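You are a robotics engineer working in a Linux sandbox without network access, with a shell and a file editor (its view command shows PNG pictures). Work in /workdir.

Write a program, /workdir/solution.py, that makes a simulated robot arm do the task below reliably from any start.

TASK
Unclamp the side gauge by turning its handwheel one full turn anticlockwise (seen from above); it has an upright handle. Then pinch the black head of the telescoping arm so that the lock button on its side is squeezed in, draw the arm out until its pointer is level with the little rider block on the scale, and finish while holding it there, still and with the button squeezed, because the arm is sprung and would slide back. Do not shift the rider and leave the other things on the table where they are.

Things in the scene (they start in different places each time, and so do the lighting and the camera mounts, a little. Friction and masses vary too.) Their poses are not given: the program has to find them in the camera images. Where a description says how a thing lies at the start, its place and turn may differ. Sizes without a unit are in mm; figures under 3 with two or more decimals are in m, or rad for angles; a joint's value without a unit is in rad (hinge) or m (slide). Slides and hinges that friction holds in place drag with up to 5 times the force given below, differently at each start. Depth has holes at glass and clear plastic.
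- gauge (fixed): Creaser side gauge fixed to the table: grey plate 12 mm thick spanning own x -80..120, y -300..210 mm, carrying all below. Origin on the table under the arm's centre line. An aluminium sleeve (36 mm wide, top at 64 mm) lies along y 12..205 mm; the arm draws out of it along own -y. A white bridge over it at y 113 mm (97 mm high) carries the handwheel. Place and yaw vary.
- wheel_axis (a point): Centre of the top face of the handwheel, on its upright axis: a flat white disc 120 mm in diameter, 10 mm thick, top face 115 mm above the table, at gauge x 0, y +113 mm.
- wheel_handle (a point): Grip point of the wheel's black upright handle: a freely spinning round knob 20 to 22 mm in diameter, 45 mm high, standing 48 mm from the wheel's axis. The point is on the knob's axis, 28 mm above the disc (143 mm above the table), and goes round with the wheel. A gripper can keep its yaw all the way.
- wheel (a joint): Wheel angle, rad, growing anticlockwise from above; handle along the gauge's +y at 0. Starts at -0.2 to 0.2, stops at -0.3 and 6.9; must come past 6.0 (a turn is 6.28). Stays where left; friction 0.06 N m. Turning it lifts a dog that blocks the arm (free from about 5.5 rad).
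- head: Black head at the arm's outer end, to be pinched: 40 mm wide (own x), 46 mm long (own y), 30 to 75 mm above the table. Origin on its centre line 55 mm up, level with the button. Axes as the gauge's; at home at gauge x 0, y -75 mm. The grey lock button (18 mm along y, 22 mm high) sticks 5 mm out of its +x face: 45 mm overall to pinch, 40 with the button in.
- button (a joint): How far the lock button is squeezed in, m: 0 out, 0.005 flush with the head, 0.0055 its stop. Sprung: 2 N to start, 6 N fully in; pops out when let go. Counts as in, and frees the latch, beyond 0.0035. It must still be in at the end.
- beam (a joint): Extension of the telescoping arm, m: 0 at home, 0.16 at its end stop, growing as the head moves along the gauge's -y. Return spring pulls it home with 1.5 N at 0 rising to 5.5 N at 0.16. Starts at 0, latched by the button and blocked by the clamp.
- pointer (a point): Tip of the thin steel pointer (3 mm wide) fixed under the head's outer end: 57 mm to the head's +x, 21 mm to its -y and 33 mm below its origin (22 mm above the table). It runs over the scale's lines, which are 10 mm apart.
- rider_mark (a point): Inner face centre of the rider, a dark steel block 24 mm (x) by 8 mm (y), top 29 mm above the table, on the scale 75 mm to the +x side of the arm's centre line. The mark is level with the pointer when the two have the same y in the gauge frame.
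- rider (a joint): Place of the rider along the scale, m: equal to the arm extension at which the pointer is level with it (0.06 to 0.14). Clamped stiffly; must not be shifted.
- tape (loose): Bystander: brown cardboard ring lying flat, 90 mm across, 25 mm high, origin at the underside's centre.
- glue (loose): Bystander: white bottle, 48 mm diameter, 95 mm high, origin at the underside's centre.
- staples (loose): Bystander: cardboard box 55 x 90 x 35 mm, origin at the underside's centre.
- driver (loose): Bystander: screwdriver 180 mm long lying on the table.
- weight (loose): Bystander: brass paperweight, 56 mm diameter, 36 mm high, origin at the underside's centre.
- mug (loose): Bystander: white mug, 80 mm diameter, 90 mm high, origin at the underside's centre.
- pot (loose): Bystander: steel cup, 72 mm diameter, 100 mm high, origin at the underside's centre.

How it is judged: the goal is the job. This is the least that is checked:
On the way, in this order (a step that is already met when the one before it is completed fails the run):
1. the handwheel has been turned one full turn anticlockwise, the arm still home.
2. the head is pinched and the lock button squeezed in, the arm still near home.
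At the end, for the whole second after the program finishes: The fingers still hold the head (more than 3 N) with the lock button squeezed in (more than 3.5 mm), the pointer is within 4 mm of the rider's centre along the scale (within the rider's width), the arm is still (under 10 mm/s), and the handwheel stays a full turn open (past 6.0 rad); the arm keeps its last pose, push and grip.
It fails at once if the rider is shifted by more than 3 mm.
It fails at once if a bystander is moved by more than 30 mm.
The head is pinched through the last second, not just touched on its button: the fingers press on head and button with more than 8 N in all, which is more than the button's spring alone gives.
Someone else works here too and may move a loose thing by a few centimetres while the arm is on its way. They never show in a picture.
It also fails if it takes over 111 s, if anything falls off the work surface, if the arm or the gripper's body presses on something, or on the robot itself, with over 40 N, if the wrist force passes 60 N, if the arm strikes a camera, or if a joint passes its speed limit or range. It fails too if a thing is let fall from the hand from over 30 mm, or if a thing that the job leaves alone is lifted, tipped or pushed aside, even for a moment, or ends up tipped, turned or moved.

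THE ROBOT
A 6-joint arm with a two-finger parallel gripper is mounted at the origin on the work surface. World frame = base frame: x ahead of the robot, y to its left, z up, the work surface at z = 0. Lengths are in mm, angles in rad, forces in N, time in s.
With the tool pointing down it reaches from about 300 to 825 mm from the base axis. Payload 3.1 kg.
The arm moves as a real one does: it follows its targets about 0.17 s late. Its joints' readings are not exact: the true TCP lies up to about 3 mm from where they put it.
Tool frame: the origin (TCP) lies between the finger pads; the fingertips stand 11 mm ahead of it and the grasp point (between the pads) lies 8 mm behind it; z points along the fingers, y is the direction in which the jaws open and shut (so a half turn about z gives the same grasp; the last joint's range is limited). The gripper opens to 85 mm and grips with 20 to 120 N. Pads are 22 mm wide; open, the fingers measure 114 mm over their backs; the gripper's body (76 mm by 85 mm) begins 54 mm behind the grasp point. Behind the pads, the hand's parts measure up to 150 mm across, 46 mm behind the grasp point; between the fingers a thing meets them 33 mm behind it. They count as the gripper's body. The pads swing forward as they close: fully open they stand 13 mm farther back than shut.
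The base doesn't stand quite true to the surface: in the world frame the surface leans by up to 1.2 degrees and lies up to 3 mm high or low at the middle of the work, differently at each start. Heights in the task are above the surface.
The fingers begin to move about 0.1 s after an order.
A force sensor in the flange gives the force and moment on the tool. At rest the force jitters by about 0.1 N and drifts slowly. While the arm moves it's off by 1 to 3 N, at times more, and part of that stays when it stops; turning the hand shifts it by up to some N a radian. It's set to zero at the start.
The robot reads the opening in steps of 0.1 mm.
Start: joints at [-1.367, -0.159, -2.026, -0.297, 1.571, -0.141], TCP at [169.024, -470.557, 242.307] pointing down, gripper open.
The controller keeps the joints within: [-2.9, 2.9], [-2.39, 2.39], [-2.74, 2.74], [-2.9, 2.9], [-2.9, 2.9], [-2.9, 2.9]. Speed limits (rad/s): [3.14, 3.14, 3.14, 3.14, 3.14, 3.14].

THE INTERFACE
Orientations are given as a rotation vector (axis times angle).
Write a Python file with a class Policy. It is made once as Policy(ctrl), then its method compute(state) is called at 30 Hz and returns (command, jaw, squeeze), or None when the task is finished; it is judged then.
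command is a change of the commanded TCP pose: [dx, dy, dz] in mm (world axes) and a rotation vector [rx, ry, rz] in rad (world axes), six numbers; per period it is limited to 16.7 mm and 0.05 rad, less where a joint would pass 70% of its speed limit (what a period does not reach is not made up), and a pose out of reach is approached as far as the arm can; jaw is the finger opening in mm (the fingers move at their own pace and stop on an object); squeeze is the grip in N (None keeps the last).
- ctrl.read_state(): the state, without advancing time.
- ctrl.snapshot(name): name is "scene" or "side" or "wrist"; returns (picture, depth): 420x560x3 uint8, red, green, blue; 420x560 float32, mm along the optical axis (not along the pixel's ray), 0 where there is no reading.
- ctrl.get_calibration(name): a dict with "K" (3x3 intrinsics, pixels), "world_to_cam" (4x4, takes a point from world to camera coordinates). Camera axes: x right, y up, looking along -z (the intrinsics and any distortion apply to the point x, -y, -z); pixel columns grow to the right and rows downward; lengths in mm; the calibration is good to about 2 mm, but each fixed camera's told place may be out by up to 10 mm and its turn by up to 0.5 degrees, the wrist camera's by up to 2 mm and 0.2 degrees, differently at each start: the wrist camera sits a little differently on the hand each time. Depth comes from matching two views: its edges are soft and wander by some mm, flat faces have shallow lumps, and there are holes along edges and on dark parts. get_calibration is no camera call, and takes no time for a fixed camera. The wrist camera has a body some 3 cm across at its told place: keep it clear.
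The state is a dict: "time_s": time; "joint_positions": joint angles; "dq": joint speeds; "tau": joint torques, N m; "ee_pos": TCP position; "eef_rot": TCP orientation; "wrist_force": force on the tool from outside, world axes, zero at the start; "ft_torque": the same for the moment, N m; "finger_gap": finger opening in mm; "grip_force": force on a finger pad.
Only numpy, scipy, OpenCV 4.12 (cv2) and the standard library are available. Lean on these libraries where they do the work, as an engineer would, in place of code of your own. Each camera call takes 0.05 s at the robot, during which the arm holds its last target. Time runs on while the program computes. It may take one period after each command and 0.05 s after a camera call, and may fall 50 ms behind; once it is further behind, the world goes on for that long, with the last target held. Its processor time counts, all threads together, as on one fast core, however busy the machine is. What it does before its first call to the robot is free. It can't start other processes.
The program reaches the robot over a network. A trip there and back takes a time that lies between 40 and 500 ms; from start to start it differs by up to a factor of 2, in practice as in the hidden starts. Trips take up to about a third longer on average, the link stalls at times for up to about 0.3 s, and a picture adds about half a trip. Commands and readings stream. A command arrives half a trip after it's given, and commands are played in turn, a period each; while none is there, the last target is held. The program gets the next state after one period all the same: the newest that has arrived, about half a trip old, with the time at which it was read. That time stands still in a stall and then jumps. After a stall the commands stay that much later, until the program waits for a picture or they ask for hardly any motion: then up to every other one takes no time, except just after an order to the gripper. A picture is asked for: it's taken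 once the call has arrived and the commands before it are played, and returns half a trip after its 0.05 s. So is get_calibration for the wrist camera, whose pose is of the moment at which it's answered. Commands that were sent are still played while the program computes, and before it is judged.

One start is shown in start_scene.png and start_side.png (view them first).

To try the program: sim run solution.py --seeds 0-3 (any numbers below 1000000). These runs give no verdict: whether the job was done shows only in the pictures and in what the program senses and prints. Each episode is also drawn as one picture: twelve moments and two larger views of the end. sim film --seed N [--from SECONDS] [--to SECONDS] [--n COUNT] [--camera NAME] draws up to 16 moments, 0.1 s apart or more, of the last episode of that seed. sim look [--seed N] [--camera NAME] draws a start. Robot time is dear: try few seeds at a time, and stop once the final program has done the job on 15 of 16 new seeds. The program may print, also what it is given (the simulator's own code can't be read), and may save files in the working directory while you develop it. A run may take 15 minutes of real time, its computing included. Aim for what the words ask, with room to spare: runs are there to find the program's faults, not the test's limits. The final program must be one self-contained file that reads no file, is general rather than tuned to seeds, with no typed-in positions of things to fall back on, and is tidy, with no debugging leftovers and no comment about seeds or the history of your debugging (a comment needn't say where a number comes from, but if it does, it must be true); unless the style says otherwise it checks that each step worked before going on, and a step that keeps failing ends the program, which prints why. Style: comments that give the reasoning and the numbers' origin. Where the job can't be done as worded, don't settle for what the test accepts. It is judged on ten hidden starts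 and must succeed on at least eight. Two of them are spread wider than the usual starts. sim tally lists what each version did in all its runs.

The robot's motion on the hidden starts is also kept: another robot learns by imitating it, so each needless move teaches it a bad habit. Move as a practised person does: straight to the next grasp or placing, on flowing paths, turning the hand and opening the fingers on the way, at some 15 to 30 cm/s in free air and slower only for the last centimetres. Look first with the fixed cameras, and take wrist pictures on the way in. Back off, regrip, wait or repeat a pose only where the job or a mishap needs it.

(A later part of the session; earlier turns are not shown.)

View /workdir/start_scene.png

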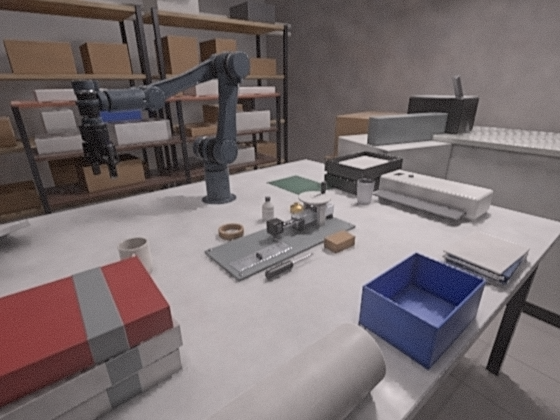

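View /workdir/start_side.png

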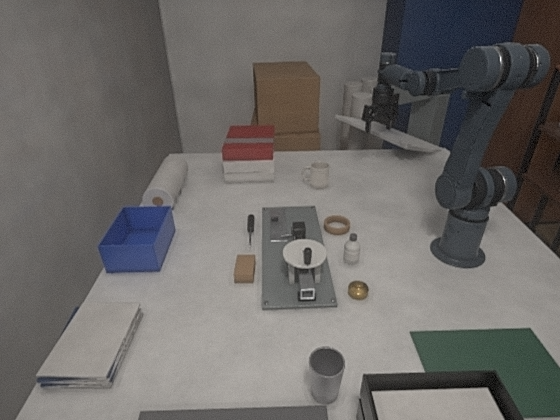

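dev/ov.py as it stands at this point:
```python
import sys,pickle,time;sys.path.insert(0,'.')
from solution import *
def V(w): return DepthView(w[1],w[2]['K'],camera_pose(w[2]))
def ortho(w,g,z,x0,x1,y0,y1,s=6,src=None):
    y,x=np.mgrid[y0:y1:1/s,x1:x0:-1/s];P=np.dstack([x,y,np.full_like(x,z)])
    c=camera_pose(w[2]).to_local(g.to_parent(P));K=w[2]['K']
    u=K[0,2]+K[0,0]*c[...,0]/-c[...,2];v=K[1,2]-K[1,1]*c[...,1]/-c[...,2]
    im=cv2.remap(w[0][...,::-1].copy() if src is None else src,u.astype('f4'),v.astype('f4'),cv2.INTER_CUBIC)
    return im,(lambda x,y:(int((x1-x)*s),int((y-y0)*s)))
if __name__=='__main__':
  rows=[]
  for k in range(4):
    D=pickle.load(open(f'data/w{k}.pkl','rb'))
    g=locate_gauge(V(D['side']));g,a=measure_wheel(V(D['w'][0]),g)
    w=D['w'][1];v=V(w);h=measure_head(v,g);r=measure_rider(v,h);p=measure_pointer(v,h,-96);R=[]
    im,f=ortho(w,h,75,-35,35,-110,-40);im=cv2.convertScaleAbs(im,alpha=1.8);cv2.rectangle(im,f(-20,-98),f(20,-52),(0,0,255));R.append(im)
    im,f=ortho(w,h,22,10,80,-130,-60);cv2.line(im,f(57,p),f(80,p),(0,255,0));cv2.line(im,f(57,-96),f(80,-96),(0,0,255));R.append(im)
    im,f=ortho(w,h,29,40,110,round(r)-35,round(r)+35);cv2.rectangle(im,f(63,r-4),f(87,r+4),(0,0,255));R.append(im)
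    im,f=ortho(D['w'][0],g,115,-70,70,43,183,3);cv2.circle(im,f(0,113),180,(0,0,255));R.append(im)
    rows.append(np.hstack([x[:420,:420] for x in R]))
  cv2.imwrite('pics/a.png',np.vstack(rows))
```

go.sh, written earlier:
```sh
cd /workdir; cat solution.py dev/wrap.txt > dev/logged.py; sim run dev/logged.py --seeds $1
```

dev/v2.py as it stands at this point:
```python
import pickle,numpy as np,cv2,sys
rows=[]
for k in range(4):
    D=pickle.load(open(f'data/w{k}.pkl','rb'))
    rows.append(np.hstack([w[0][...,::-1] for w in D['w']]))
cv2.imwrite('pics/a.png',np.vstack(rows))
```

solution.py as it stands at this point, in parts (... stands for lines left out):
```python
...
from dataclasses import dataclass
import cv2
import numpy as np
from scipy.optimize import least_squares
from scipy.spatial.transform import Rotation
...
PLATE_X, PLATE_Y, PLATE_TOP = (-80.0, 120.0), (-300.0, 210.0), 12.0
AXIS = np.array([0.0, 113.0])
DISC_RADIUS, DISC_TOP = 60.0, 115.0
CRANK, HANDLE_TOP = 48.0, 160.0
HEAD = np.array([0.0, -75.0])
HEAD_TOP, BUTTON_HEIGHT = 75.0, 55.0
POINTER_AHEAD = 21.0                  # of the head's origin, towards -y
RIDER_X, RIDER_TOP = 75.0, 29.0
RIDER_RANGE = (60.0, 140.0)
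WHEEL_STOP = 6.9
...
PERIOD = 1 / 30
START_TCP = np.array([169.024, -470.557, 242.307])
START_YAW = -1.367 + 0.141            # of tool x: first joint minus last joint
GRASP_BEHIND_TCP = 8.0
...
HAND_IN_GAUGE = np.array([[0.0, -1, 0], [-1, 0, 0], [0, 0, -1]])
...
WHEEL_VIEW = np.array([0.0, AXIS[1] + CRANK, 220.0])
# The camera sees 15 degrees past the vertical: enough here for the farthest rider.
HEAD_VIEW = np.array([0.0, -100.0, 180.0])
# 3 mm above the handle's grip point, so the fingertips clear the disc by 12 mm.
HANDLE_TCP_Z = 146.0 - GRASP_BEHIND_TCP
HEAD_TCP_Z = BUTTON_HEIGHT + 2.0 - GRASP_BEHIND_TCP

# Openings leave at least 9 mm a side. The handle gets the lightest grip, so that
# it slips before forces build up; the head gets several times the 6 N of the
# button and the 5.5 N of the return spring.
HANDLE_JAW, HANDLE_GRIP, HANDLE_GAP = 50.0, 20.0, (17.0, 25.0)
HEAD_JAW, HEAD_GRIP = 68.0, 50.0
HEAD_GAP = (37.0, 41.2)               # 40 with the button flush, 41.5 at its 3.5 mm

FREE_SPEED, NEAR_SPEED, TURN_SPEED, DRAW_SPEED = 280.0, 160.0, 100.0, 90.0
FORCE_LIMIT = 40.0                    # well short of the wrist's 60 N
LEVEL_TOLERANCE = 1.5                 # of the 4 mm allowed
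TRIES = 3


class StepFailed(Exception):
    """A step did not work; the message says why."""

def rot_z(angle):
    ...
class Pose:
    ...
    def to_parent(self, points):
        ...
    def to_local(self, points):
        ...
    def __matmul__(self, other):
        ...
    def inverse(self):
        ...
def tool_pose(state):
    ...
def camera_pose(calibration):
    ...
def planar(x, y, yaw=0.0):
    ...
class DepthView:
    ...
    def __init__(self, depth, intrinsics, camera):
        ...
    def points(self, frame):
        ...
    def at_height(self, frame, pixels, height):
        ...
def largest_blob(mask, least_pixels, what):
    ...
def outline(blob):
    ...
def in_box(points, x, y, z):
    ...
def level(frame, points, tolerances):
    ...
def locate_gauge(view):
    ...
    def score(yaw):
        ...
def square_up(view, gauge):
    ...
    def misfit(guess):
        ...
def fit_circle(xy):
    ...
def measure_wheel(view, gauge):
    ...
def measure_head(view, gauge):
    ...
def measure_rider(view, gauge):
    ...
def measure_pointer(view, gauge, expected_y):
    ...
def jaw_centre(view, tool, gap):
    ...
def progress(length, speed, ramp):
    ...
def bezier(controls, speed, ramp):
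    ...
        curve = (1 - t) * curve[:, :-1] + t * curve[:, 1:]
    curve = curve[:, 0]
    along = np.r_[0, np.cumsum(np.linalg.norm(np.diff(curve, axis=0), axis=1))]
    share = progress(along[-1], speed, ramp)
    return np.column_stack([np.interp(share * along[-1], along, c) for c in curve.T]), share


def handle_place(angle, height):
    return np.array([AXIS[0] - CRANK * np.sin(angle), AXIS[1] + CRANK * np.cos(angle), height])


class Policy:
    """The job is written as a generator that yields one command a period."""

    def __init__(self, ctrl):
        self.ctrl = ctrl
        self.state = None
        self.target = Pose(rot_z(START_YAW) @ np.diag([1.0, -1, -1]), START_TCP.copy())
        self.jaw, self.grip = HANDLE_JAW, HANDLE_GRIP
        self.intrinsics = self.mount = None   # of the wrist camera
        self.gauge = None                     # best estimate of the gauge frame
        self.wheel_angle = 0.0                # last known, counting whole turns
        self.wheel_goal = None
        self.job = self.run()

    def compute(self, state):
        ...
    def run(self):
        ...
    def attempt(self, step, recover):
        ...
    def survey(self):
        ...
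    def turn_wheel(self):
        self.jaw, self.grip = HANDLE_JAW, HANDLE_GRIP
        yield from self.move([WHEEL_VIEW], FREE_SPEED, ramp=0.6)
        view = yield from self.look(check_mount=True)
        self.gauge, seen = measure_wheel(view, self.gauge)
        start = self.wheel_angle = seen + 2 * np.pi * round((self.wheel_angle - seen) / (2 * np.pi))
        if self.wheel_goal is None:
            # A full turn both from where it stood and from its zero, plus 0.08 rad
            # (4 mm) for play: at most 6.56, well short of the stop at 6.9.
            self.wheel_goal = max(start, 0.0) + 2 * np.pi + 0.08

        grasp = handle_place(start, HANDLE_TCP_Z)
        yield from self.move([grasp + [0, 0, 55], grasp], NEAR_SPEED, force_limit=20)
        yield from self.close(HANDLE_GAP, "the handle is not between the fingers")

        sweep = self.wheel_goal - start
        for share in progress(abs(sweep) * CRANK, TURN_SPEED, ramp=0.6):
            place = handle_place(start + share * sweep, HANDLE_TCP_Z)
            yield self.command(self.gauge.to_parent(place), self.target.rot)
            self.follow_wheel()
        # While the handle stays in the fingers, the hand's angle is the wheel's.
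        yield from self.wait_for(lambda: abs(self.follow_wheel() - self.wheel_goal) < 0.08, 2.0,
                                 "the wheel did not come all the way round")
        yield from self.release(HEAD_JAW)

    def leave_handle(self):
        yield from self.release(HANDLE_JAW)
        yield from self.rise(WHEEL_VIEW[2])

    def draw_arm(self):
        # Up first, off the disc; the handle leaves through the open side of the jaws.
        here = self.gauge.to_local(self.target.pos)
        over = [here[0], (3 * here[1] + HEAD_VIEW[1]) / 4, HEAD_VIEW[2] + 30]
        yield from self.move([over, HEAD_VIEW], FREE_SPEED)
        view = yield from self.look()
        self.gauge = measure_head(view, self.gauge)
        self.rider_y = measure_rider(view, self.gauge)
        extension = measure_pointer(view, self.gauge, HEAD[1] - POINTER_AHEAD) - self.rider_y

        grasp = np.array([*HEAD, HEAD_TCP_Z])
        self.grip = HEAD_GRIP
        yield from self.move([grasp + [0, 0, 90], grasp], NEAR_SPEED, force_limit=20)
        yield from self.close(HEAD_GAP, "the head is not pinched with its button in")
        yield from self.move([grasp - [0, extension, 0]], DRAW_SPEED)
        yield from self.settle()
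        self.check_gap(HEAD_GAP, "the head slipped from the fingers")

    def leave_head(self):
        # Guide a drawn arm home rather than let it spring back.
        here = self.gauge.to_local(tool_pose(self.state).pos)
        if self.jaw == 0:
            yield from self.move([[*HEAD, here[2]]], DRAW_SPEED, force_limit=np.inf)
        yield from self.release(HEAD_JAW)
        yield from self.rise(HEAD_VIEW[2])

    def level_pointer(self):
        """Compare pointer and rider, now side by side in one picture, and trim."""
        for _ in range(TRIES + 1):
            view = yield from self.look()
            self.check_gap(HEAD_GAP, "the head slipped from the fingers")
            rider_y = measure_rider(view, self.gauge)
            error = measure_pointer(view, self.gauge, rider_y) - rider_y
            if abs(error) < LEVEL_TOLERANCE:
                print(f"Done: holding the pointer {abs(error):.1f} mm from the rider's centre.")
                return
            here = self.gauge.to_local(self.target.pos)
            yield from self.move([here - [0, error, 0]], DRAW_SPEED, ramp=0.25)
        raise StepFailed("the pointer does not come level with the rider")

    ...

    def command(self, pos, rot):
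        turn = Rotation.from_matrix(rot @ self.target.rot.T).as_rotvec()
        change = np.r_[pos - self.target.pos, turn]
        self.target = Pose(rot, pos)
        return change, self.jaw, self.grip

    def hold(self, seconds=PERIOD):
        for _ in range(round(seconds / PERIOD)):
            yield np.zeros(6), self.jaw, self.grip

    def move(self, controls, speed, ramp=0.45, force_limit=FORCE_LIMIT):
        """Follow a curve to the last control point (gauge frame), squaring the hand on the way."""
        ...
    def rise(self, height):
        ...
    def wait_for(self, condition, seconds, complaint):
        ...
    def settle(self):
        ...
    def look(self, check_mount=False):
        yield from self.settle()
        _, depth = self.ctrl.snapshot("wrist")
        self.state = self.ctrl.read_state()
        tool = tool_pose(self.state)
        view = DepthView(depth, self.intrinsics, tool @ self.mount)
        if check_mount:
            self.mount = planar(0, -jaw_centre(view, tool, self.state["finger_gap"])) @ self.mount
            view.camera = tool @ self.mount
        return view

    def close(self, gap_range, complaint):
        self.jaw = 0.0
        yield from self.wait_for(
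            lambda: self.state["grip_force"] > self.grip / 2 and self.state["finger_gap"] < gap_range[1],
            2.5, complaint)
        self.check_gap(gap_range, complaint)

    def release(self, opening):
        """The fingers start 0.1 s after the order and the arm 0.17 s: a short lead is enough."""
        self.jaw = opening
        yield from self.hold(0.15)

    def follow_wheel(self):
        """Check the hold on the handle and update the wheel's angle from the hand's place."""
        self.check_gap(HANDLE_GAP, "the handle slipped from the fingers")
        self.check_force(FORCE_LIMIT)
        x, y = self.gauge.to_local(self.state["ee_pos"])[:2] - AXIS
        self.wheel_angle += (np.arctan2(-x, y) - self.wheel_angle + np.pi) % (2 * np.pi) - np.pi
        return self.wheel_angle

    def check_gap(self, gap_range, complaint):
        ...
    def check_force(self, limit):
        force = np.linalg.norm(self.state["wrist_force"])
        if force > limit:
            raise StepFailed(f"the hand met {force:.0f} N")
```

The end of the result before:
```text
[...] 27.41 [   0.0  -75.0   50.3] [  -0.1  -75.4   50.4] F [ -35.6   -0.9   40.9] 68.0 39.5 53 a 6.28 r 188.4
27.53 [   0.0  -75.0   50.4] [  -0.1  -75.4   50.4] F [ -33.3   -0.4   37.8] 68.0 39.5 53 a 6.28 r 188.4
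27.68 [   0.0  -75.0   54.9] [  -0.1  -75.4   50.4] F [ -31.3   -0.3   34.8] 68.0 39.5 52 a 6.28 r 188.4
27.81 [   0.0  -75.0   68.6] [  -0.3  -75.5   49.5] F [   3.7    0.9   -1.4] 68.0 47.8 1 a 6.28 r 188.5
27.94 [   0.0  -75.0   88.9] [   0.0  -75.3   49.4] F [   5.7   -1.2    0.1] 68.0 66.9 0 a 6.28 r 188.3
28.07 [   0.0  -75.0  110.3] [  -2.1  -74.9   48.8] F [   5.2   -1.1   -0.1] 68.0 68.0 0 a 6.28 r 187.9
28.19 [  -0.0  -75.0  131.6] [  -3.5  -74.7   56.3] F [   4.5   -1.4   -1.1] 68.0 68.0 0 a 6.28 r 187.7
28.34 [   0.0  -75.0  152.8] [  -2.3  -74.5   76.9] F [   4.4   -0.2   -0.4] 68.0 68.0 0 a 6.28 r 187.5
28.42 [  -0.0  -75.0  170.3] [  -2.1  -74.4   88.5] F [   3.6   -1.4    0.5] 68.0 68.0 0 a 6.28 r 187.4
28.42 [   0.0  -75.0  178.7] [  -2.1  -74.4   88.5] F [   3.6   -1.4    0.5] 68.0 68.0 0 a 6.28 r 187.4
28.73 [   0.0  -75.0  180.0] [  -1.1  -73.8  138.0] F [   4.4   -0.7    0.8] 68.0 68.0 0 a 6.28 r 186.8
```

```bash
cd /workdir; cat > dev/tr2.py <<'E'
import pickle,sys,numpy as np
from scipy.spatial.transform import Rotation as Ro
np.set_printoptions(precision=1,suppress=True,linewidth=250,formatter={'float':'{:6.1f}'.format})
D=pickle.load(open(sys.argv[1],'rb'));a0,a1=map(float,sys.argv[2:4]);q0=None;k=int(sys.argv[4]) if len(sys.argv)>4 else 1
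for i,(st,p,jaw,(R,o),a) in enumerate(D['log']):
    if a0<st['time_s']<a1 and i%k==0:
        if q0 is None:q0=st['joint_positions']
        print('%5.2f'%st['time_s'],(p-o)@R,(st['ee_pos']-o)@R,'F',st['wrist_force']@R,'M',st['ft_torque']@R,'%.0f %.1f %.0f'%(jaw,st['finger_gap'],st['grip_force']),(st['joint_positions']-q0)[:5]*1e3,st['tau'][:5])
E
f=$(ls -t data/r_*|head -1); python3 dev/tr2.py $f 26.1 26.8;echo; python3 dev/tr2.py $f 27.5 28.1; echo; python3 dev/tr2.py $f 10.1 11
```

View /workdir/pics/film_9_0.png

```text
26.12 [   0.0  -75.0   49.0] [  -0.4  -76.1   51.8] F [   5.4   -1.1    0.1] M [  -0.0   -0.2    0.0] 0 68.0 0 [   0.0    0.0    0.0    0.0    0.0] [   3.8  -16.3    8.3   -7.5   -0.3]
26.18 [   0.0  -75.0   49.0] [  -0.3  -75.9   50.4] F [   4.8   -1.0   -0.3] M [  -0.0   -0.2    0.0] 0 68.0 0 [   0.4    3.9   -0.6   -5.2   -0.0] [   3.8  -16.0    8.1   -7.4   -0.2]
26.20 [   0.0  -75.0   49.0] [  -0.2  -75.8   50.0] F [   4.5   -1.6   -0.2] M [  -0.0   -0.2    0.0] 0 68.0 0 [   0.5    5.1   -0.8   -7.0    0.0] [   3.8  -15.7    8.0   -7.4   -0.2]
26.23 [   0.0  -75.0   49.0] [  -0.1  -75.7   49.7] F [   4.8   -1.4    0.2] M [  -0.0   -0.2    0.0] 0 67.5 0 [   0.8    6.2   -0.9   -8.7   -0.0] [   3.8  -15.4    7.8   -7.3   -0.2]
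26.27 [   0.0  -75.0   49.0] [   0.1  -75.6   49.6] F [   4.8   -1.3    0.1] M [  -0.0   -0.2    0.0] 0 63.4 0 [   0.9    6.8   -0.9   -9.8    0.0] [   3.8  -15.2    7.7   -7.3   -0.1]
26.30 [   0.0  -75.0   49.0] [   0.1  -75.5   49.5] F [   4.9   -1.0   -0.3] M [  -0.0   -0.2    0.0] 0 58.6 0 [   1.1    7.2   -1.0  -10.5    0.0] [   3.7  -15.1    7.7   -7.3   -0.1]
26.34 [   0.0  -75.0   49.0] [   0.1  -75.4   49.4] F [   4.8   -1.4   -0.1] M [  -0.0   -0.2    0.0] 0 52.5 0 [   1.3    7.5   -1.0  -11.1   -0.0] [   3.7  -15.0    7.7   -7.3   -0.0]
26.38 [   0.0  -75.0   49.0] [   0.3  -75.4   49.5] F [   7.3   -1.5    1.6] M [  -0.1   -0.6   -0.0] 0 47.4 1 [   1.4    7.7   -1.0  -11.7    0.0] [   3.7  -15.1    7.6   -6.7   -0.0]
26.41 [   0.0  -75.0   49.0] [   0.9  -75.4   50.2] F [   8.1   -0.9    2.9] M [   0.0   -0.3   -0.0] 0 42.5 4 [   1.4    7.3   -0.4  -13.0    0.1] [   4.0  -14.4    7.4   -5.9   -0.0]
26.44 [  -0.0  -75.0   49.0] [  -0.2  -75.6   50.5] F [ -22.1   -1.8   19.1] M [   0.3    4.8   -0.2] 0 39.5 50 [   2.3    4.4   -3.1  -12.1   -3.3] [   2.1  -11.8   13.6   -6.4    0.0]
26.46 [   0.0  -75.0   49.0] [   0.0  -75.5   50.3] F [ -47.3    0.5   59.6] M [   0.5   10.2   -0.3] 0 39.5 56 [   3.0    5.5   -2.3  -12.3   -4.5] [   0.6  -14.0    9.3   -6.4   -0.0]
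26.49 [  -0.0  -75.0   49.0] [   0.0  -75.5   50.3] F [ -41.7    0.6   50.5] M [   0.6    8.9   -0.2] 0 39.5 55 [   2.6    5.2   -2.5  -12.3   -3.5] [   2.7  -14.0    9.3   -6.4    0.0]
26.52 [  -0.0  -75.0   49.0] [  -0.1  -75.4   50.4] F [ -31.7   -0.7   33.2] M [   0.4    6.8   -0.2] 0 39.5 52 [   2.6    4.8   -2.8  -12.1   -3.4] [   2.9  -14.0    9.3   -6.5    0.0]
26.54 [  -0.0  -75.0   49.0] [  -0.1  -75.5   50.4] F [ -35.8   -0.4   41.2] M [   0.4    7.8   -0.3] 0 39.5 53 [   2.9    5.0   -2.7  -12.2   -4.3] [   2.9  -14.0    9.3   -6.5    0.0]
26.57 [  -0.0  -75.0   49.0] [  -0.0  -75.5   50.3] F [ -37.2   -0.1   42.9] M [   0.5    8.0   -0.3] 0 39.5 54 [   2.7    5.0   -2.6  -12.2   -3.7] [   2.9  -14.0    9.3   -6.5   -0.0]
26.62 [   0.0  -75.0   49.1] [  -0.1  -75.5   50.4] F [ -34.1   -1.1   39.5] M [   0.4    7.5   -0.3] 0 39.5 53 [   2.8    4.9   -2.7  -12.2   -4.0] [   2.9  -14.0    9.3   -6.5    0.0]
26.68 [  -0.0  -75.0   49.1] [  -0.1  -75.5   50.4] F [ -35.5   -0.5   40.5] M [   0.4    7.7   -0.3] 0 39.5 53 [   2.7    5.0   -2.7  -12.2   -3.9] [   2.9  -14.0    9.3   -6.5    0.0]
26.71 [   0.0  -75.0   49.2] [  -0.1  -75.5   50.4] F [ -35.3   -0.4   40.1] M [   0.5    7.7   -0.3] 0 39.5 53 [   2.7    4.9   -2.7  -12.2   -3.8] [   2.9  -14.0    9.3   -6.5   -0.0]
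26.74 [  -0.0  -75.0   49.2] [  -0.1  -75.4   50.4] F [ -35.4   -0.6   40.2] M [   0.4    7.6   -0.3] 0 39.5 53 [   2.7    4.9   -2.7  -12.2   -3.9] [   3.0  -14.0    9.3   -6.5    0.0]
26.77 [  -0.0  -75.0   49.3] [  -0.1  -75.5   50.4] F [ -35.6   -0.2   40.3] M [   0.5    7.7   -0.3] 0 39.5 53 [   2.7    4.9   -2.7  -12.2   -3.8] [   2.9  -14.0    9.3   -6.5    0.0]

27.53 [   0.0  -75.0   50.4] [  -0.1  -75.4   50.4] F [ -33.3   -0.4   37.8] M [   0.4    7.3   -0.3] 68 39.5 53 [   0.0    0.0    0.0    0.0    0.0] [   2.9  -18.5    9.9   -4.5    0.0]
27.55 [  -0.0  -75.0   50.9] [  -0.1  -75.5   50.4] F [ -33.1   -0.6   37.1] M [   0.4    7.2   -0.3] 68 39.5 52 [  -0.0   -0.0   -0.0    0.0    0.0] [   2.9  -18.7    9.9   -4.4    0.0]
27.58 [   0.0  -75.0   51.7] [  -0.1  -75.5   50.4] F [ -32.1   -0.5   36.4] M [   0.5    7.1   -0.3] 68 39.5 52 [  -0.0   -0.0   -0.0    0.0    0.0] [   2.9  -19.2   10.0   -4.2    0.0]
27.64 [   0.0  -75.0   53.0] [  -0.1  -75.5   50.4] F [ -31.6   -0.6   35.1] M [   0.5    7.0   -0.2] 68 39.5 52 [  -0.0   -0.1   -0.0    0.0    0.0] [   2.9  -19.8   10.1   -3.9    0.0]
27.68 [   0.0  -75.0   54.9] [  -0.1  -75.4   50.4] F [ -31.3   -0.3   34.8] M [   0.4    6.9   -0.3] 68 39.5 52 [  -0.0   -0.1   -0.0    0.0    0.0] [   2.9  -19.9   10.1   -3.8    0.0]
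27.70 [   0.0  -75.0   57.5] [  -0.1  -75.4   50.4] F [ -31.0   -0.7   34.7] M [   0.4    6.9   -0.2] 68 39.5 52 [  -0.0   -0.1   -0.0    0.1    0.0] [   2.9  -20.0   10.1   -3.7    0.0]
27.73 [   0.0  -75.0   60.6] [  -0.1  -75.4   50.4] F [ -31.1   -0.4   34.7] M [   0.4    6.9   -0.3] 68 39.5 52 [  -0.0   -0.1   -0.0    0.1    0.0] [   2.9  -20.1   10.2   -3.6    0.0]
27.77 [   0.0  -75.0   64.3] [   0.7  -75.4   50.0] F [  12.2   -0.9    2.5] M [  -0.1   -1.2   -0.0] 68 43.1 2 [  -0.2    2.6    2.0   -1.1    0.7] [   2.9  -20.2   10.1   -3.6    0.0]
27.81 [   0.0  -75.0   68.6] [  -0.3  -75.5   49.5] F [   3.7    0.9   -1.4] M [   0.3   -0.3    0.0] 68 47.8 1 [  -1.7    1.4   -0.4   -0.2    4.2] [   2.9  -20.1   10.1   -3.5    0.0]
27.84 [   0.0  -75.0   73.3] [   0.1  -75.7   49.4] F [   7.3   -0.4   -0.0] M [   0.0   -0.3    0.0] 68 52.7 0 [  -1.8    2.7    0.9   -0.5    3.9] [   3.0  -20.6   10.2   -3.3    0.0]
27.88 [   0.0  -75.0   78.3] [  -0.1  -75.7   49.5] F [   3.5   -1.6    0.1] M [  -0.1   -0.1    0.0] 68 57.6 0 [  -1.6    1.9    0.3   -0.4    2.8] [   3.2  -21.4   10.6   -2.7    0.1]
27.91 [  -0.0  -75.0   83.6] [   0.1  -75.5   49.7] F [   5.3   -0.9    0.6] M [  -0.0   -0.2    0.0] 68 62.4 0 [  -1.3    1.8    0.5   -0.5    3.2] [   3.3  -22.9   11.0   -2.0    0.1]
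27.94 [   0.0  -75.0   88.9] [   0.0  -75.3   49.4] F [   5.7   -1.2    0.1] M [  -0.0   -0.2    0.0] 68 66.9 0 [  -0.8    2.4    0.7   -0.4    3.1] [   3.3  -25.8   11.5   -1.0    0.2]
27.98 [   0.0  -75.0   94.3] [  -0.5  -75.1   49.2] F [   3.2   -1.5   -0.2] M [  -0.1   -0.1   -0.0] 68 67.8 0 [  -0.5    1.8    0.2    1.1    3.0] [   3.2  -30.9   12.3   -1.7    0.3]
28.01 [   0.0  -75.0   99.6] [  -0.6  -74.8   48.9] F [   6.1   -0.9    0.6] M [  -0.0   -0.3    0.0] 68 68.0 0 [  -0.2    2.1    0.8    2.9    3.2] [   3.1  -37.4   13.3   -1.3    0.4]
28.04 [  -0.0  -75.0  104.9] [  -1.6  -74.9   48.4] F [   4.7   -1.4   -0.2] M [  -0.1   -0.1    0.0] 68 68.0 0 [  -0.5    1.2    0.1    6.5    3.4] [   2.9  -38.0   14.8   -2.1    0.4]
28.07 [   0.0  -75.0  110.3] [  -2.1  -74.9   48.8] F [   5.2   -1.1   -0.1] M [  -0.0   -0.2    0.0] 68 68.0 0 [  -0.6   -1.1    0.3   10.9    3.5] [   2.7  -39.9   16.9   -2.0    0.5]

10.12 [  -3.8  160.8  138.0] [  -0.0  161.1  138.5] F [   7.1    8.5   11.4] M [   1.7   -0.3    0.0] 68 21.1 28 [   0.0    0.0    0.0    0.0    0.0] [  -0.6  -28.9    4.3   -3.6   -0.7]
10.19 [  -3.8  160.8  138.0] [  -0.8  161.1  138.5] F [   6.6    8.8   11.8] M [   1.7   -0.3    0.0] 68 21.1 28 [   0.4   -1.9   -2.6   -0.7    0.0] [  -0.5  -28.9    4.2   -3.6   -0.7]
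10.21 [  -3.8  160.8  138.0] [  -0.9  161.1  138.5] F [   6.3    8.4   11.3] M [   1.7   -0.3    0.0] 68 21.1 28 [   0.5   -2.1   -2.9   -0.8    0.0] [  -0.5  -29.0    4.2   -3.6   -0.7]
10.24 [  -3.8  160.8  138.0] [  -1.1  161.1  138.5] F [   6.4    8.2   11.9] M [   1.7   -0.3    0.0] 68 21.1 28 [   0.5   -2.4   -3.3   -0.9    0.0] [  -0.5  -29.0    4.2   -3.6   -0.7]
10.28 [  -3.8  160.8  138.0] [  -1.2  161.1  138.5] F [   6.7    8.5   11.5] M [   1.7   -0.3    0.0] 68 21.1 28 [   0.6   -2.7   -3.7   -1.0    0.0] [  -0.5  -29.0    4.1   -3.6   -0.7]
10.32 [  -3.8  160.6  138.2] [  -1.2  161.1  138.5] F [   6.4    7.9   11.5] M [   1.7   -0.3    0.0] 68 21.1 28 [   0.6   -2.8   -3.9   -1.1    0.0] [  -0.5  -29.0    4.1   -3.6   -0.7]
10.36 [  -3.8  160.1  138.8] [  -1.3  161.1  138.5] F [   6.6    8.0   11.8] M [   1.7   -0.3    0.0] 68 21.1 28 [   0.6   -2.9   -4.0   -1.1    0.0] [  -0.5  -29.1    4.1   -3.6   -0.7]
10.39 [  -3.8  159.1  139.9] [  -1.3  161.1  138.5] F [   6.5    8.3   11.2] M [   1.7   -0.3    0.0] 68 21.1 28 [   0.6   -3.0   -4.1   -1.1    0.0] [  -0.5  -29.1    4.1   -3.6   -0.7]
10.43 [  -3.8  157.5  141.5] [  -1.3  161.1  138.5] F [   6.8    8.2   11.8] M [   1.7   -0.3    0.0] 68 21.1 28 [   0.6   -3.0   -4.1   -1.1    0.0] [  -0.5  -29.1    4.1   -3.6   -0.7]
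10.46 [  -3.8  155.1  143.9] [  -1.3  161.1  138.5] F [   6.4    8.1   12.0] M [   1.7   -0.3    0.0] 68 21.1 28 [   0.6   -3.0   -4.1   -1.1    0.0] [  -0.5  -29.1    4.1   -3.6   -0.7]
10.48 [  -3.8  151.9  146.9] [  -1.3  161.1  138.5] F [   6.6    8.3   11.7] M [   1.7   -0.3    0.0] 68 21.1 28 [   0.6   -3.0   -4.2   -1.1    0.0] [  -0.5  -29.1    4.1   -3.6   -0.7]
10.52 [  -3.8  147.7  150.4] [  -1.3  160.4  138.2] F [   6.4    1.6    3.5] M [   0.2   -0.2    0.0] 68 22.4 0 [   0.7   -3.0   -4.3   -0.4   -3.0] [  -0.6  -29.1    4.3   -3.6   -0.7]
10.53 [  -3.8  142.6  154.4] [  -1.5  159.0  137.1] F [   5.6   -1.3    2.7] M [  -0.1   -0.2    0.0] 68 24.7 0 [  -0.1   -2.5   -5.8   -0.1   -6.5] [  -0.5  -29.1    8.3   -3.6   -0.7]
10.57 [  -3.7  136.4  158.6] [  -2.1  157.1  134.5] F [   5.4   -1.2   -1.9] M [  -0.0   -0.2    0.0] 68 29.4 0 [  -2.6   -0.7   -8.5    0.6   -6.5] [  -0.1  -30.1   12.3   -3.4   -0.5]
10.59 [  -3.7  129.3  162.8] [  -2.3  155.8  133.8] F [   4.2   -1.1   -1.9] M [  -0.1   -0.1    0.0] 68 33.2 0 [  -4.4   -1.0  -10.2    0.7   -6.5] [   0.7  -31.6   14.2   -3.2   -0.3]
10.62 [  -3.6  121.5  166.9] [  -1.7  155.1  134.5] F [   5.2   -1.4    0.1] M [  -0.0   -0.2    0.0] 68 36.8 0 [  -5.8   -1.7   -9.9    0.2   -6.5] [   1.8  -33.0   11.1   -2.9   -0.1]
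10.65 [  -3.5  113.1  170.7] [  -0.9  154.4  135.3] F [   5.8   -1.1    2.1] M [  -0.0   -0.2    0.0] 68 41.8 0 [  -7.3   -2.4   -9.3   -0.1   -6.6] [   3.3  -35.2   10.9   -2.5    0.2]
10.72 [  -3.4  104.4  174.1] [  -1.2  153.3  134.1] F [   5.1   -1.3   -0.7] M [  -0.0   -0.2    0.0] 68 53.0 0 [  -8.9   -1.6  -10.1    1.4   -6.5] [   5.4  -42.1   11.1   -2.1    0.8]
10.75 [  -3.3   95.6  177.1] [  -1.2  153.2  134.5] F [   4.6   -1.4   -0.3] M [  -0.0   -0.2    0.0] 68 56.6 0 [  -9.0   -2.5  -10.0    2.3   -6.5] [   4.3  -40.6   11.1   -1.9    1.0]
10.78 [  -3.2   86.6  179.6] [  -1.4  153.5  135.6] F [   4.9   -1.6    0.1] M [  -0.0   -0.2    0.0] 68 61.5 0 [  -8.8   -4.6   -9.8    3.6   -5.8] [   4.0  -39.4   10.9   -1.6    0.8]
10.80 [  -3.1   77.5  181.8] [  -1.6  153.6  136.3] F [   4.9   -1.4   -0.3] M [  -0.0   -0.2    0.0] 68 64.0 0 [  -8.6   -6.0   -9.9    4.7   -5.4] [   3.0  -39.4   10.6   -1.6    0.8]
10.83 [  -3.0   68.4  183.6] [  -2.1  153.8  137.7] F [   5.0   -1.3   -0.8] M [  -0.0   -0.2   -0.0] 68 67.5 0 [  -8.3   -9.4  -10.0    7.8   -4.8] [  -1.2  -40.6    9.7   -1.8    0.8]
10.88 [  -2.8   59.2  185.1] [  -3.3  153.8  140.8] F [   5.2   -1.0   -0.2] M [  -0.0   -0.2    0.0] 68 68.0 0 [  -8.0  -17.2  -10.9   14.4   -4.2] [  -4.6  -40.5   10.7   -1.8    0.8]
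10.92 [  -2.7   49.9  186.3] [  -4.4  153.6  143.5] F [   6.0   -1.0   -1.1] M [  -0.0   -0.2    0.0] 68 68.0 0 [  -7.9  -24.4  -12.0   20.2   -3.8] [  -4.6  -40.7   10.6   -1.8    0.8]
10.95 [  -2.5   40.6  187.3] [  -5.8  153.1  146.7] F [   6.1   -1.0   -1.0] M [  -0.0   -0.2    0.0] 68 68.0 0 [  -8.0  -33.2  -13.5   27.0   -3.5] [  -4.8  -40.3   10.6   -1.8    0.8]
10.99 [  -2.4   31.3  188.0] [  -7.2  151.1  151.4] F [   4.3   -0.2   -1.1] M [  -0.0   -0.2    0.0] 68 68.0 0 [ -12.4  -46.4  -16.3   36.7    2.1] [ -14.0  -38.5   10.7   -1.8    0.3]
```

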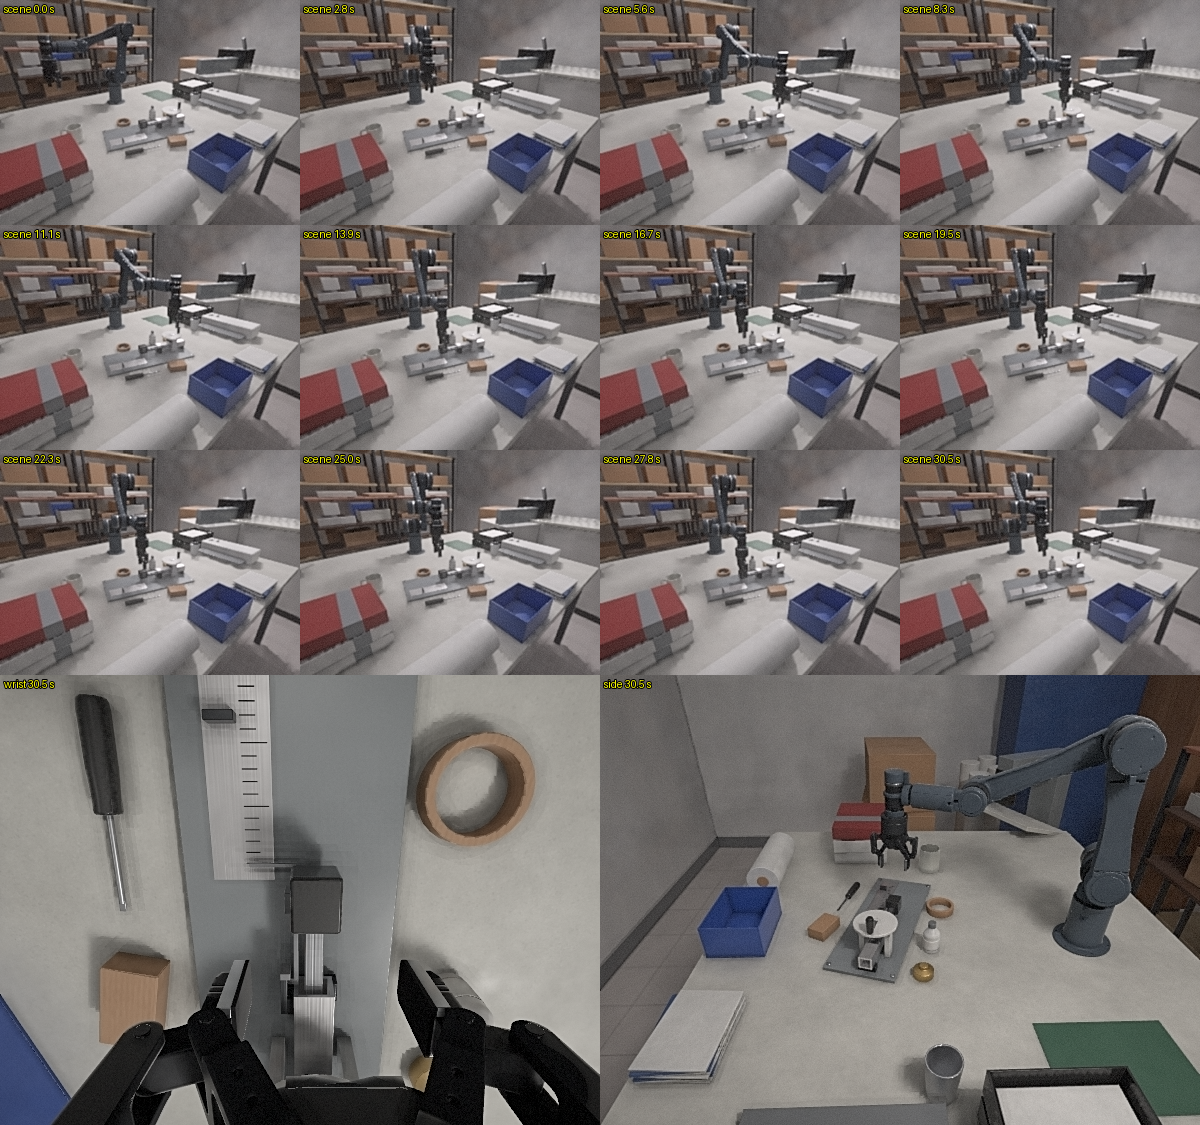

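```bash
cd /workdir; cat > dev/exp.txt <<'E'

_B=Policy
class Policy(_B):
    def run(self):
        self.survey(); self.jaw=68
        yield from self.move([HEAD_VIEW],280)
        view=yield from self.look(True)
        self.gauge=measure_head(view,self.gauge)
        for grip,speed,lift,dx in [(20,200,0,0),(20,20,0,0),(20,20,1.5,0),(20,20,3,0),(20,20,1.5,-1.5),(20,20,1.5,1.5),(35,20,1.5,0)]:
            g=np.array([dx,-75,49.]);self.grip=grip;self.jaw=60
            yield from self.move([g+[0,0,20],g],160)
            yield from self.hold(.2)
            F0=self.state['wrist_force'].copy();F=[];G=[]
            self.jaw=48
            for i in range(50):
                self.jaw=max(self.jaw-speed/30,30)
                yield self.command(self.gauge.to_parent(g+[0,0,lift*min(1,i/8)]),self.target.rot)
                F.append((self.state['wrist_force']-F0)@self.gauge.rot);G.append((self.state['finger_gap'],self.state['grip_force']))
            F=np.array(F);n=np.linalg.norm(F,axis=1)
            print(grip,speed,lift,dx,'t %.1f peak %.0f'%(self.state['time_s'],n.max()),F[n.argmax()].round(),'end',F[-1].round(),np.round(G[-1],1),(self.gauge.to_local(self.state['ee_pos'])).round(1))
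            yield from self.release(60)
            yield from self.move([g+[0,0,25]],160,force_limit=99)
E
cat solution.py dev/exp.txt dev/wrap.txt > dev/exp.py; sim run dev/exp.py --seeds 0-1
```

```text
seed 0: ran (32.32 s, 0.05 s of it while the program computed)
  peaks (forces smoothed over 0.04 s; joint_speed as a share of its limit): {'wrist_N': 44.9, 'joint_speed': 0.3}
  printed:
    20 200 0 0 t 6.8 peak 50 [-34.   2.  36.] end [-31.   2.  32.] [40.6 21.1] [  0.2 -75.2  50.2]
    20 20 0 0 t 10.6 peak 36 [-25.   1.  26.] end [-24.   2.  26.] [40.9 17. ] [  0.3 -75.1  50.1]
    20 20 1.5 0 t 14.4 peak 34 [-24.   0.  24.] end [-23.  -0.  24.] [40.6 17.1] [  0.1 -75.1  50.1]
    20 20 3 0 t 18.2 peak 19 [-13.   0.  14.] end [-6.  0.  7.] [39.8 19.9] [ -0.4 -75.2  50.3]
    20 20 1.5 -1.5 t 22.0 peak 12 [-0.  1. 12.] end [ 0.  1. 12.] [39.9 19.9] [ -0.4 -75.1  50.5]
    20 20 1.5 1.5 t 25.8 peak 38 [-28.   1.  26.] end [-27.   1.  26.] [43.  17.1] [  1.3 -75.2  49.6]
    35 20 1.5 0 t 29.6 peak 48 [-34.   0.  34.] end [-30.  -0.  29.] [39.8 31.6] [ -0.2 -75.   50.2]
    /workdir/data/r_217561609.pkl gauge [578. -53.   3.] -16.9 wheel 0.00 gap 59.943999999999996 grip 0 F [ 4.6 -1.3 -0.2] q6max 1.52 pics 2
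seed 1: ran (32.4 s, 0.05 s of it while the program computed)
  peaks (forces smoothed over 0.04 s; joint_speed as a share of its limit): {'wrist_N': 31.65, 'joint_speed': 0.21}
  printed:
    20 200 0 0 t 7.1 peak 29 [-17.   8.  22.] end [-4.  3. 12.] [39.8 26.1] [  0.7 -76.9  50.8]
    20 20 0 0 t 10.9 peak 15 [-7.  2. 13.] end [-5.  1. 10.] [39.8 20.5] [  0.7 -76.   50.5]
    20 20 1.5 0 t 14.7 peak 16 [-7.  3. 14.] end [-6.  2. 13.] [39.9 20. ] [  0.7 -75.8  50.5]
    20 20 3 0 t 18.5 peak 9 [ 8. -2.  3.] end [ 8. -2.  3.] [39.8 20.3] [  0.6 -75.   50.7]
    20 20 1.5 -1.5 t 22.2 peak 21 [20. -4.  0.] end [20. -4.  1.] [39.8 21.1] [  0.5 -74.7  51. ]
    20 20 1.5 1.5 t 26.1 peak 36 [-22.  11.  27.] end [-20.   6.  22.] [39.9 17.8] [  0.7 -78.5  50.2]
    35 20 1.5 0 t 29.9 peak 16 [-5.  1. 15.] end [-5.  1. 15.] [39.6 34.2] [  0.7 -75.9  50.5]
    /workdir/data/r_217562705.pkl gauge [556.  61.  -2.] 15.1 wheel 0.00 gap 59.943999999999996 grip 0 F [-0.4 -0.3  0. ] q6max 1.17 pics 2
seed 0 drawn, picture: /workdir/pics/film_11_0.png
seed 1 drawn, picture: /workdir/pics/film_11_1.png
2 run
```

```bash
cd /workdir; python3 - <<'E'
s=open('solution.py').read()
def rep(a,b):
    global s
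    assert s.count(a)==1,a
    s=s.replace(a,b)
a=s.index("# Openings leave");b=s.index("LEVEL_TOLERANCE =")
s=s[:a]+'''# Openings leave at least 7 mm a side. Both grasps close with the lightest grip,
# since the part cannot give way and a misplaced pad pushes as hard as it grips.
HANDLE_JAW, HEAD_JAW, LIGHT_GRIP = 50.0, 66.0, 20.0
# Once seated: several times the button's 6 N and the return spring's 5.5 N.
HEAD_GRIP = 35.0
HANDLE_GAP = (17.0, 25.0)             # round the knob's 20 to 22
HEAD_GAP = (37.0, 40.8)               # 40 with the button flush, 41.5 at its 3.5 mm

# The pinch, from trial pinches. Off centre towards the button, the hand wedges
# (30 N and more) and the button stays out; off centre the other way, the arm
# gives and the button goes in. So err that way, close slowly, and rise a little
# meanwhile, as the pads swing forward.
PINCH_BIAS, PINCH_LIFT, PINCH_SPEED = -1.0, 2.0, 25.0
# While it holds a guided part, the hand drifts with any force across the guide.
# Against some 15 N/mm, this gain stays stable with a second of delay in the loop.
GIVE_GAIN, GIVE_DEADBAND, GIVE_LIMIT = 0.07, 4.0, 4.0     # mm/s per N, N, mm

FREE_SPEED, NEAR_SPEED, TURN_SPEED, DRAW_SPEED = 280.0, 160.0, 100.0, 90.0
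# An arm that lags cuts inside a circle, by the square of its speed. In mm at TURN_SPEED.
CORNER_CUT = 0.8
FORCE_LIMIT = 45.0                    # short of the wrist's 60 N
'''+s[b:]
rep("def handle_place(angle, height):\n    return np.array([AXIS[0] - CRANK * np.sin(angle), AXIS[1] + CRANK * np.cos(angle), height])",
'''def outward(angle):
    """Direction from the wheel's axis to its handle."""
    return np.array([-np.sin(angle), np.cos(angle), 0.0])''')
rep("""        self.jaw, self.grip = HANDLE_JAW, HANDLE_GRIP
        self.intrinsics""","""        self.jaw, self.grip = HANDLE_JAW, LIGHT_GRIP
        self.force_zero = np.zeros(3)         # the sensor's reading with the hand free
        self.give = np.zeros(3)               # how far the hand has yielded, gauge frame
        self.intrinsics""")
rep("        self.jaw, self.grip = HANDLE_JAW, HANDLE_GRIP\n","")
a=s.index("        grasp = handle_place");b=s.index("    def leave_handle")
s=s[:a]+'''        centre = np.array([*AXIS, HANDLE_TCP_Z])
        grasp = centre + CRANK * outward(start)
        yield from self.move([grasp + [0, 0, 55], grasp], NEAR_SPEED, force_limit=20)
        self.jaw = 0.0
        yield from self.wait_for(lambda: self.grips(HANDLE_GAP), 2.5, "the handle is not in the fingers")

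        sweep = self.wheel_goal - start
        angles = start + sweep * progress(abs(sweep) * CRANK, TURN_SPEED, ramp=0.6)
        speeds = CRANK * np.diff(angles, prepend=start) / PERIOD
        for angle, speed in zip(angles, speeds):
            radius = CRANK + CORNER_CUT * (speed / TURN_SPEED) ** 2
            yield self.guided(centre + radius * outward(angle), across=outward(self.follow_wheel()))
        # While the handle stays in the fingers, the hand's angle is the wheel's.
        yield from self.wait_for(lambda: abs(self.follow_wheel() - self.wheel_goal) < 0.08, 2.0,
                                 "the wheel did not come all the way round")
        yield from self.release(HEAD_JAW)

'''+s[b:]
a=s.index("        self.rider_y = measure_rider");b=s.index("    def leave_head")
s=s[:a]+'''        extension = (measure_pointer(view, self.gauge, HEAD[1] - POINTER_AHEAD)
                     - measure_rider(view, self.gauge))

        grasp = np.array([HEAD[0] + PINCH_BIAS, HEAD[1], HEAD_TCP_Z])
        yield from self.move([grasp + [0, 0, 90], grasp], NEAR_SPEED, force_limit=20)
        yield from self.pinch(grasp)
        # Count from where the hand really took hold, which may be a little off its target.
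        yield from self.slide_to(self.gauge.to_local(self.state["ee_pos"])[1] - extension)

    def pinch(self, grasp):
        """Close quickly to just outside the button, then slowly until it is in."""
        opening, lift = 50.0, 0.0
        deadline = self.state["time_s"] + 4.0
        while not self.grips(HEAD_GAP):
            if self.state["time_s"] > deadline:
                raise StepFailed("the head is not pinched with its button in")
            opening -= PINCH_SPEED * PERIOD
            self.jaw = opening if opening > HEAD_GAP[0] else 0.0
            lift = min(lift + PINCH_LIFT * PERIOD / 0.3, PINCH_LIFT)
            yield self.guided(grasp + [0, 0, lift], across=ACROSS_SLIDE)
        self.grip = HEAD_GRIP

    def slide_to(self, y, ramp=0.45):
        """Carry the pinched head along its slide."""
        start = self.gauge.to_local(self.target.pos) - self.give
        for share in progress(abs(y - start[1]), DRAW_SPEED, ramp):
            yield self.guided(start + [0, share * (y - start[1]), 0], across=ACROSS_SLIDE)
            self.check_gap(HEAD_SLIP_GAP, "the head slipped from the fingers")
        yield from self.settle()
        self.check_gap(HEAD_GAP, "the button is not held in")

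'''+s[b:]
rep("""            here = self.gauge.to_local(self.target.pos)
            yield from self.move([here - [0, error, 0]], DRAW_SPEED, ramp=0.25)
""","""            yield from self.slide_to(self.gauge.to_local(self.target.pos)[1] - error, ramp=0.25)
""")
rep("""            self.check_gap(HEAD_GAP, "the head slipped from the fingers")
            rider_y""","""            self.check_gap(HEAD_GAP, "the button is not held in")
            rider_y""")
rep("HEAD_GAP = (37.0, 40.8)               # 40 with the button flush, 41.5 at its 3.5 mm\n","HEAD_GAP = (37.0, 40.8)               # 40 with the button flush, 41.5 at its 3.5 mm\nHEAD_SLIP_GAP = (37.0, 47.0)          # still on the head, button in or out\n")
rep("AXIS = np","ACROSS_SLIDE = np.array([1.0, 0.0, 0.0])\nAXIS = np")
rep("    def hold(self",'''    def guided(self, place, across):
        """Command a place in the gauge frame, yielding to force upward and along `across`."""
        self.check_force(FORCE_LIMIT)
        force = (self.state["wrist_force"] - self.force_zero) @ self.gauge.rot
        for axis in (across, np.array([0.0, 0.0, 1.0])):
            push = force @ axis
            self.give += GIVE_GAIN * PERIOD * (push - np.clip(push, -GIVE_DEADBAND, GIVE_DEADBAND)) * axis
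        self.give = np.clip(self.give, -GIVE_LIMIT, GIVE_LIMIT)
        return self.command(self.gauge.to_parent(place + self.give), self.target.rot)

    def hold(self''')
rep("""        tool = tool_pose(self.state)
        view""","""        if self.jaw > 0:
            self.force_zero = np.array(self.state["wrist_force"])
        tool = tool_pose(self.state)
        view""")
a=s.index("    def close(");b=s.index("    def release")
s=s[:a]+'''    def grips(self, gap_range):
        return (self.state["grip_force"] > LIGHT_GRIP / 2
                and gap_range[0] < self.state["finger_gap"] < gap_range[1])

'''+s[b:]
rep("        self.jaw = opening\n","        self.jaw, self.grip, self.give = opening, LIGHT_GRIP, np.zeros(3)\n")
rep("""        self.check_force(FORCE_LIMIT)
        x, y""","        x, y")
rep("""np.linalg.norm(self.state["wrist_force"])""","""np.linalg.norm(self.state["wrist_force"] - self.force_zero)""")
open('solution.py','w').write(s)
E
cat > dev/sum.py <<'E'
import pickle,sys,numpy as np,glob,os,cv2
sys.path.insert(0,'.');sys.path.insert(0,'dev')
from solution import *
from ov import ortho
np.set_printoptions(precision=1,suppress=True,linewidth=250)
fs=sorted(glob.glob('data/r_*'),key=os.path.getmtime)[-int(sys.argv[1]):];T=[]
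for f in fs:
    D=pickle.load(open(f,'rb'));L=D['log'];W=[s for s in D['snaps'] if s[0]=='wrist']
    t=np.array([l[0]['time_s'] for l in L]);gap=np.array([l[0]['finger_gap'] for l in L]);gf=np.array([l[0]['grip_force'] for l in L])
    F=np.array([(l[0]['wrist_force']-W[0][2]['wrist_force'])@l[3][0] for l in L]);n=np.linalg.norm(F,axis=1)
    P=np.array([(l[0]['ee_pos']-l[3][1])@l[3][0] for l in L]);C=np.array([(l[1]-l[3][1])@l[3][0] for l in L])
    w=(gap<26)&(gf>5);h=(gap>35)&(gf>3)&(P[:,2]<70);p=h&(P[:,1]>-82);d=h&~p
    pk=lambda m:'%.0f %s'%(n[m].max(),F[m][n[m].argmax()].round()) if m.any() else '-'
    print(f[5:],'wheel',pk(w),'pinch',pk(p),'draw',pk(d),'end cmd',C[-1],'meas',P[-1],'maxgap',gap[d].max() if d.any() else 0,'hold y',P[p][0,1].round(1) if p.any() else 0)
    g=Pose(*L[-1][3]);s=W[-1];cam=(tool_pose(s[2])@Pose(*D['mount'])).inverse();M=np.eye(4);M[:3,:3]=cam.rot;M[:3,3]=cam.pos
    y=round(P[-1,1]-21);im,fn=ortho((s[1][0],None,dict(K=D['K'],world_to_cam=M)),g,26,20,100,y-25,y+25,5);cv2.putText(im,f[7:-4],(4,14),0,.5,(0,0,255));T.append(im[:250,:400])
while len(T)%4:T.append(T[0]*0)
cv2.imwrite('pics/a.png',np.vstack([np.hstack(T[i:i+4]) for i in range(0,len(T),4)]))
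E
bash dev/go.sh 0-3; python3 dev/sum.py 4
```

View /workdir/pics/a.png

```text
seed 0: ran (47.46 s, 0.05 s of it while the program computed)
  peaks (forces smoothed over 0.04 s; joint_speed as a share of its limit): {'wrist_N': 40.14, 'joint_speed': 0.28}
  printed:
    Trying again: the arm does not reach its target.
    Trying again: the arm does not reach its target.
    Stopped: the arm does not reach its target.
    /workdir/data/r_217688327.pkl gauge [575. -59.   2.] -16.9 wheel 6.29 gap 65.96199999999999 grip 0 F [ 5.1 -1.3 -0.1] q6max 1.91 pics 5
seed 1: ran (47.5 s, 0.05 s of it while the program computed)
  peaks (forces smoothed over 0.04 s; joint_speed as a share of its limit): {'wrist_N': 31.94, 'joint_speed': 0.26}
  printed:
    Trying again: the arm does not reach its target.
    Trying again: the arm does not reach its target.
    Stopped: the arm does not reach its target.
    /workdir/data/r_217688323.pkl gauge [556.  62.  -2.] 15.1 wheel 6.33 gap 65.96199999999999 grip 0 F [-0.1 -0.8  0.1] q6max 1.60 pics 5
seed 2: ran (20.97 s)
  peaks (forces smoothed over 0.04 s; joint_speed as a share of its limit): {'wrist_N': 22.32, 'joint_speed': 0.29}
  printed:
    Done: holding the pointer 0.1 mm from the rider's centre.
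    /workdir/data/r_217670464.pkl gauge [549.  81.  -1.] -14.5 wheel 6.35 gap 39.647999999999996 grip 38 F [6.3 4.7 5.9] q6max 2.10 pics 5
seed 3: ran (50.39 s, 0.05 s of it while the program computed)
  peaks (forces smoothed over 0.04 s; joint_speed as a share of its limit): {'wrist_N': 39.5, 'joint_speed': 0.27}
  printed:
    Trying again: the arm does not reach its target.
    Trying again: the arm does not reach its target.
    Stopped: the arm does not reach its target.
    /workdir/data/r_217690156.pkl gauge [569.  35.  -2.] 2.5 wheel 6.34 gap 65.96199999999999 grip 0 F [-0.2 -0.6 -1. ] q6max 1.77 pics 5
seed 0 drawn, picture: /workdir/pics/film_15_0.png
seed 1 drawn, picture: /workdir/pics/film_15_1.png
seed 2 drawn, picture: /workdir/pics/film_15_2.png
seed 3 drawn, picture: /workdir/pics/film_15_3.png
4 run
r_217670464.pkl wheel 23 [-13.  -5.  18.] pinch 16 [15.  3.  1.] draw 14 [ 1.  3. 13.] end cmd [  -0.7 -203.4   51.8] meas [   1.3 -200.    51.9] maxgap 39.647999999999996 hold y -73.1
r_217688323.pkl wheel 32 [-21.   2.  23.] pinch 19 [-7.  2. 18.] draw 20 [-11.   4.  16.] end cmd [  0. -75. 180.] meas [ -1.9 -73.9 149.4] maxgap 39.647999999999996 hold y -75.1
r_217688327.pkl wheel 27 [-16.  -3.  21.] pinch 21 [-11.   3.  17.] draw 42 [ 37.   5. -18.] end cmd [ -0. -75. 180.] meas [ -0.9 -73.8 140.7] maxgap 39.647999999999996 hold y -73.1
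r_217690156.pkl wheel 27 [-16.  -1.  22.] pinch 30 [ 28.   3. -10.] draw 40 [ 35.   4. -20.] end cmd [ -0. -75. 180.] meas [ -2.6 -73.6 123.8] maxgap 39.647999999999996 hold y -72.9
```

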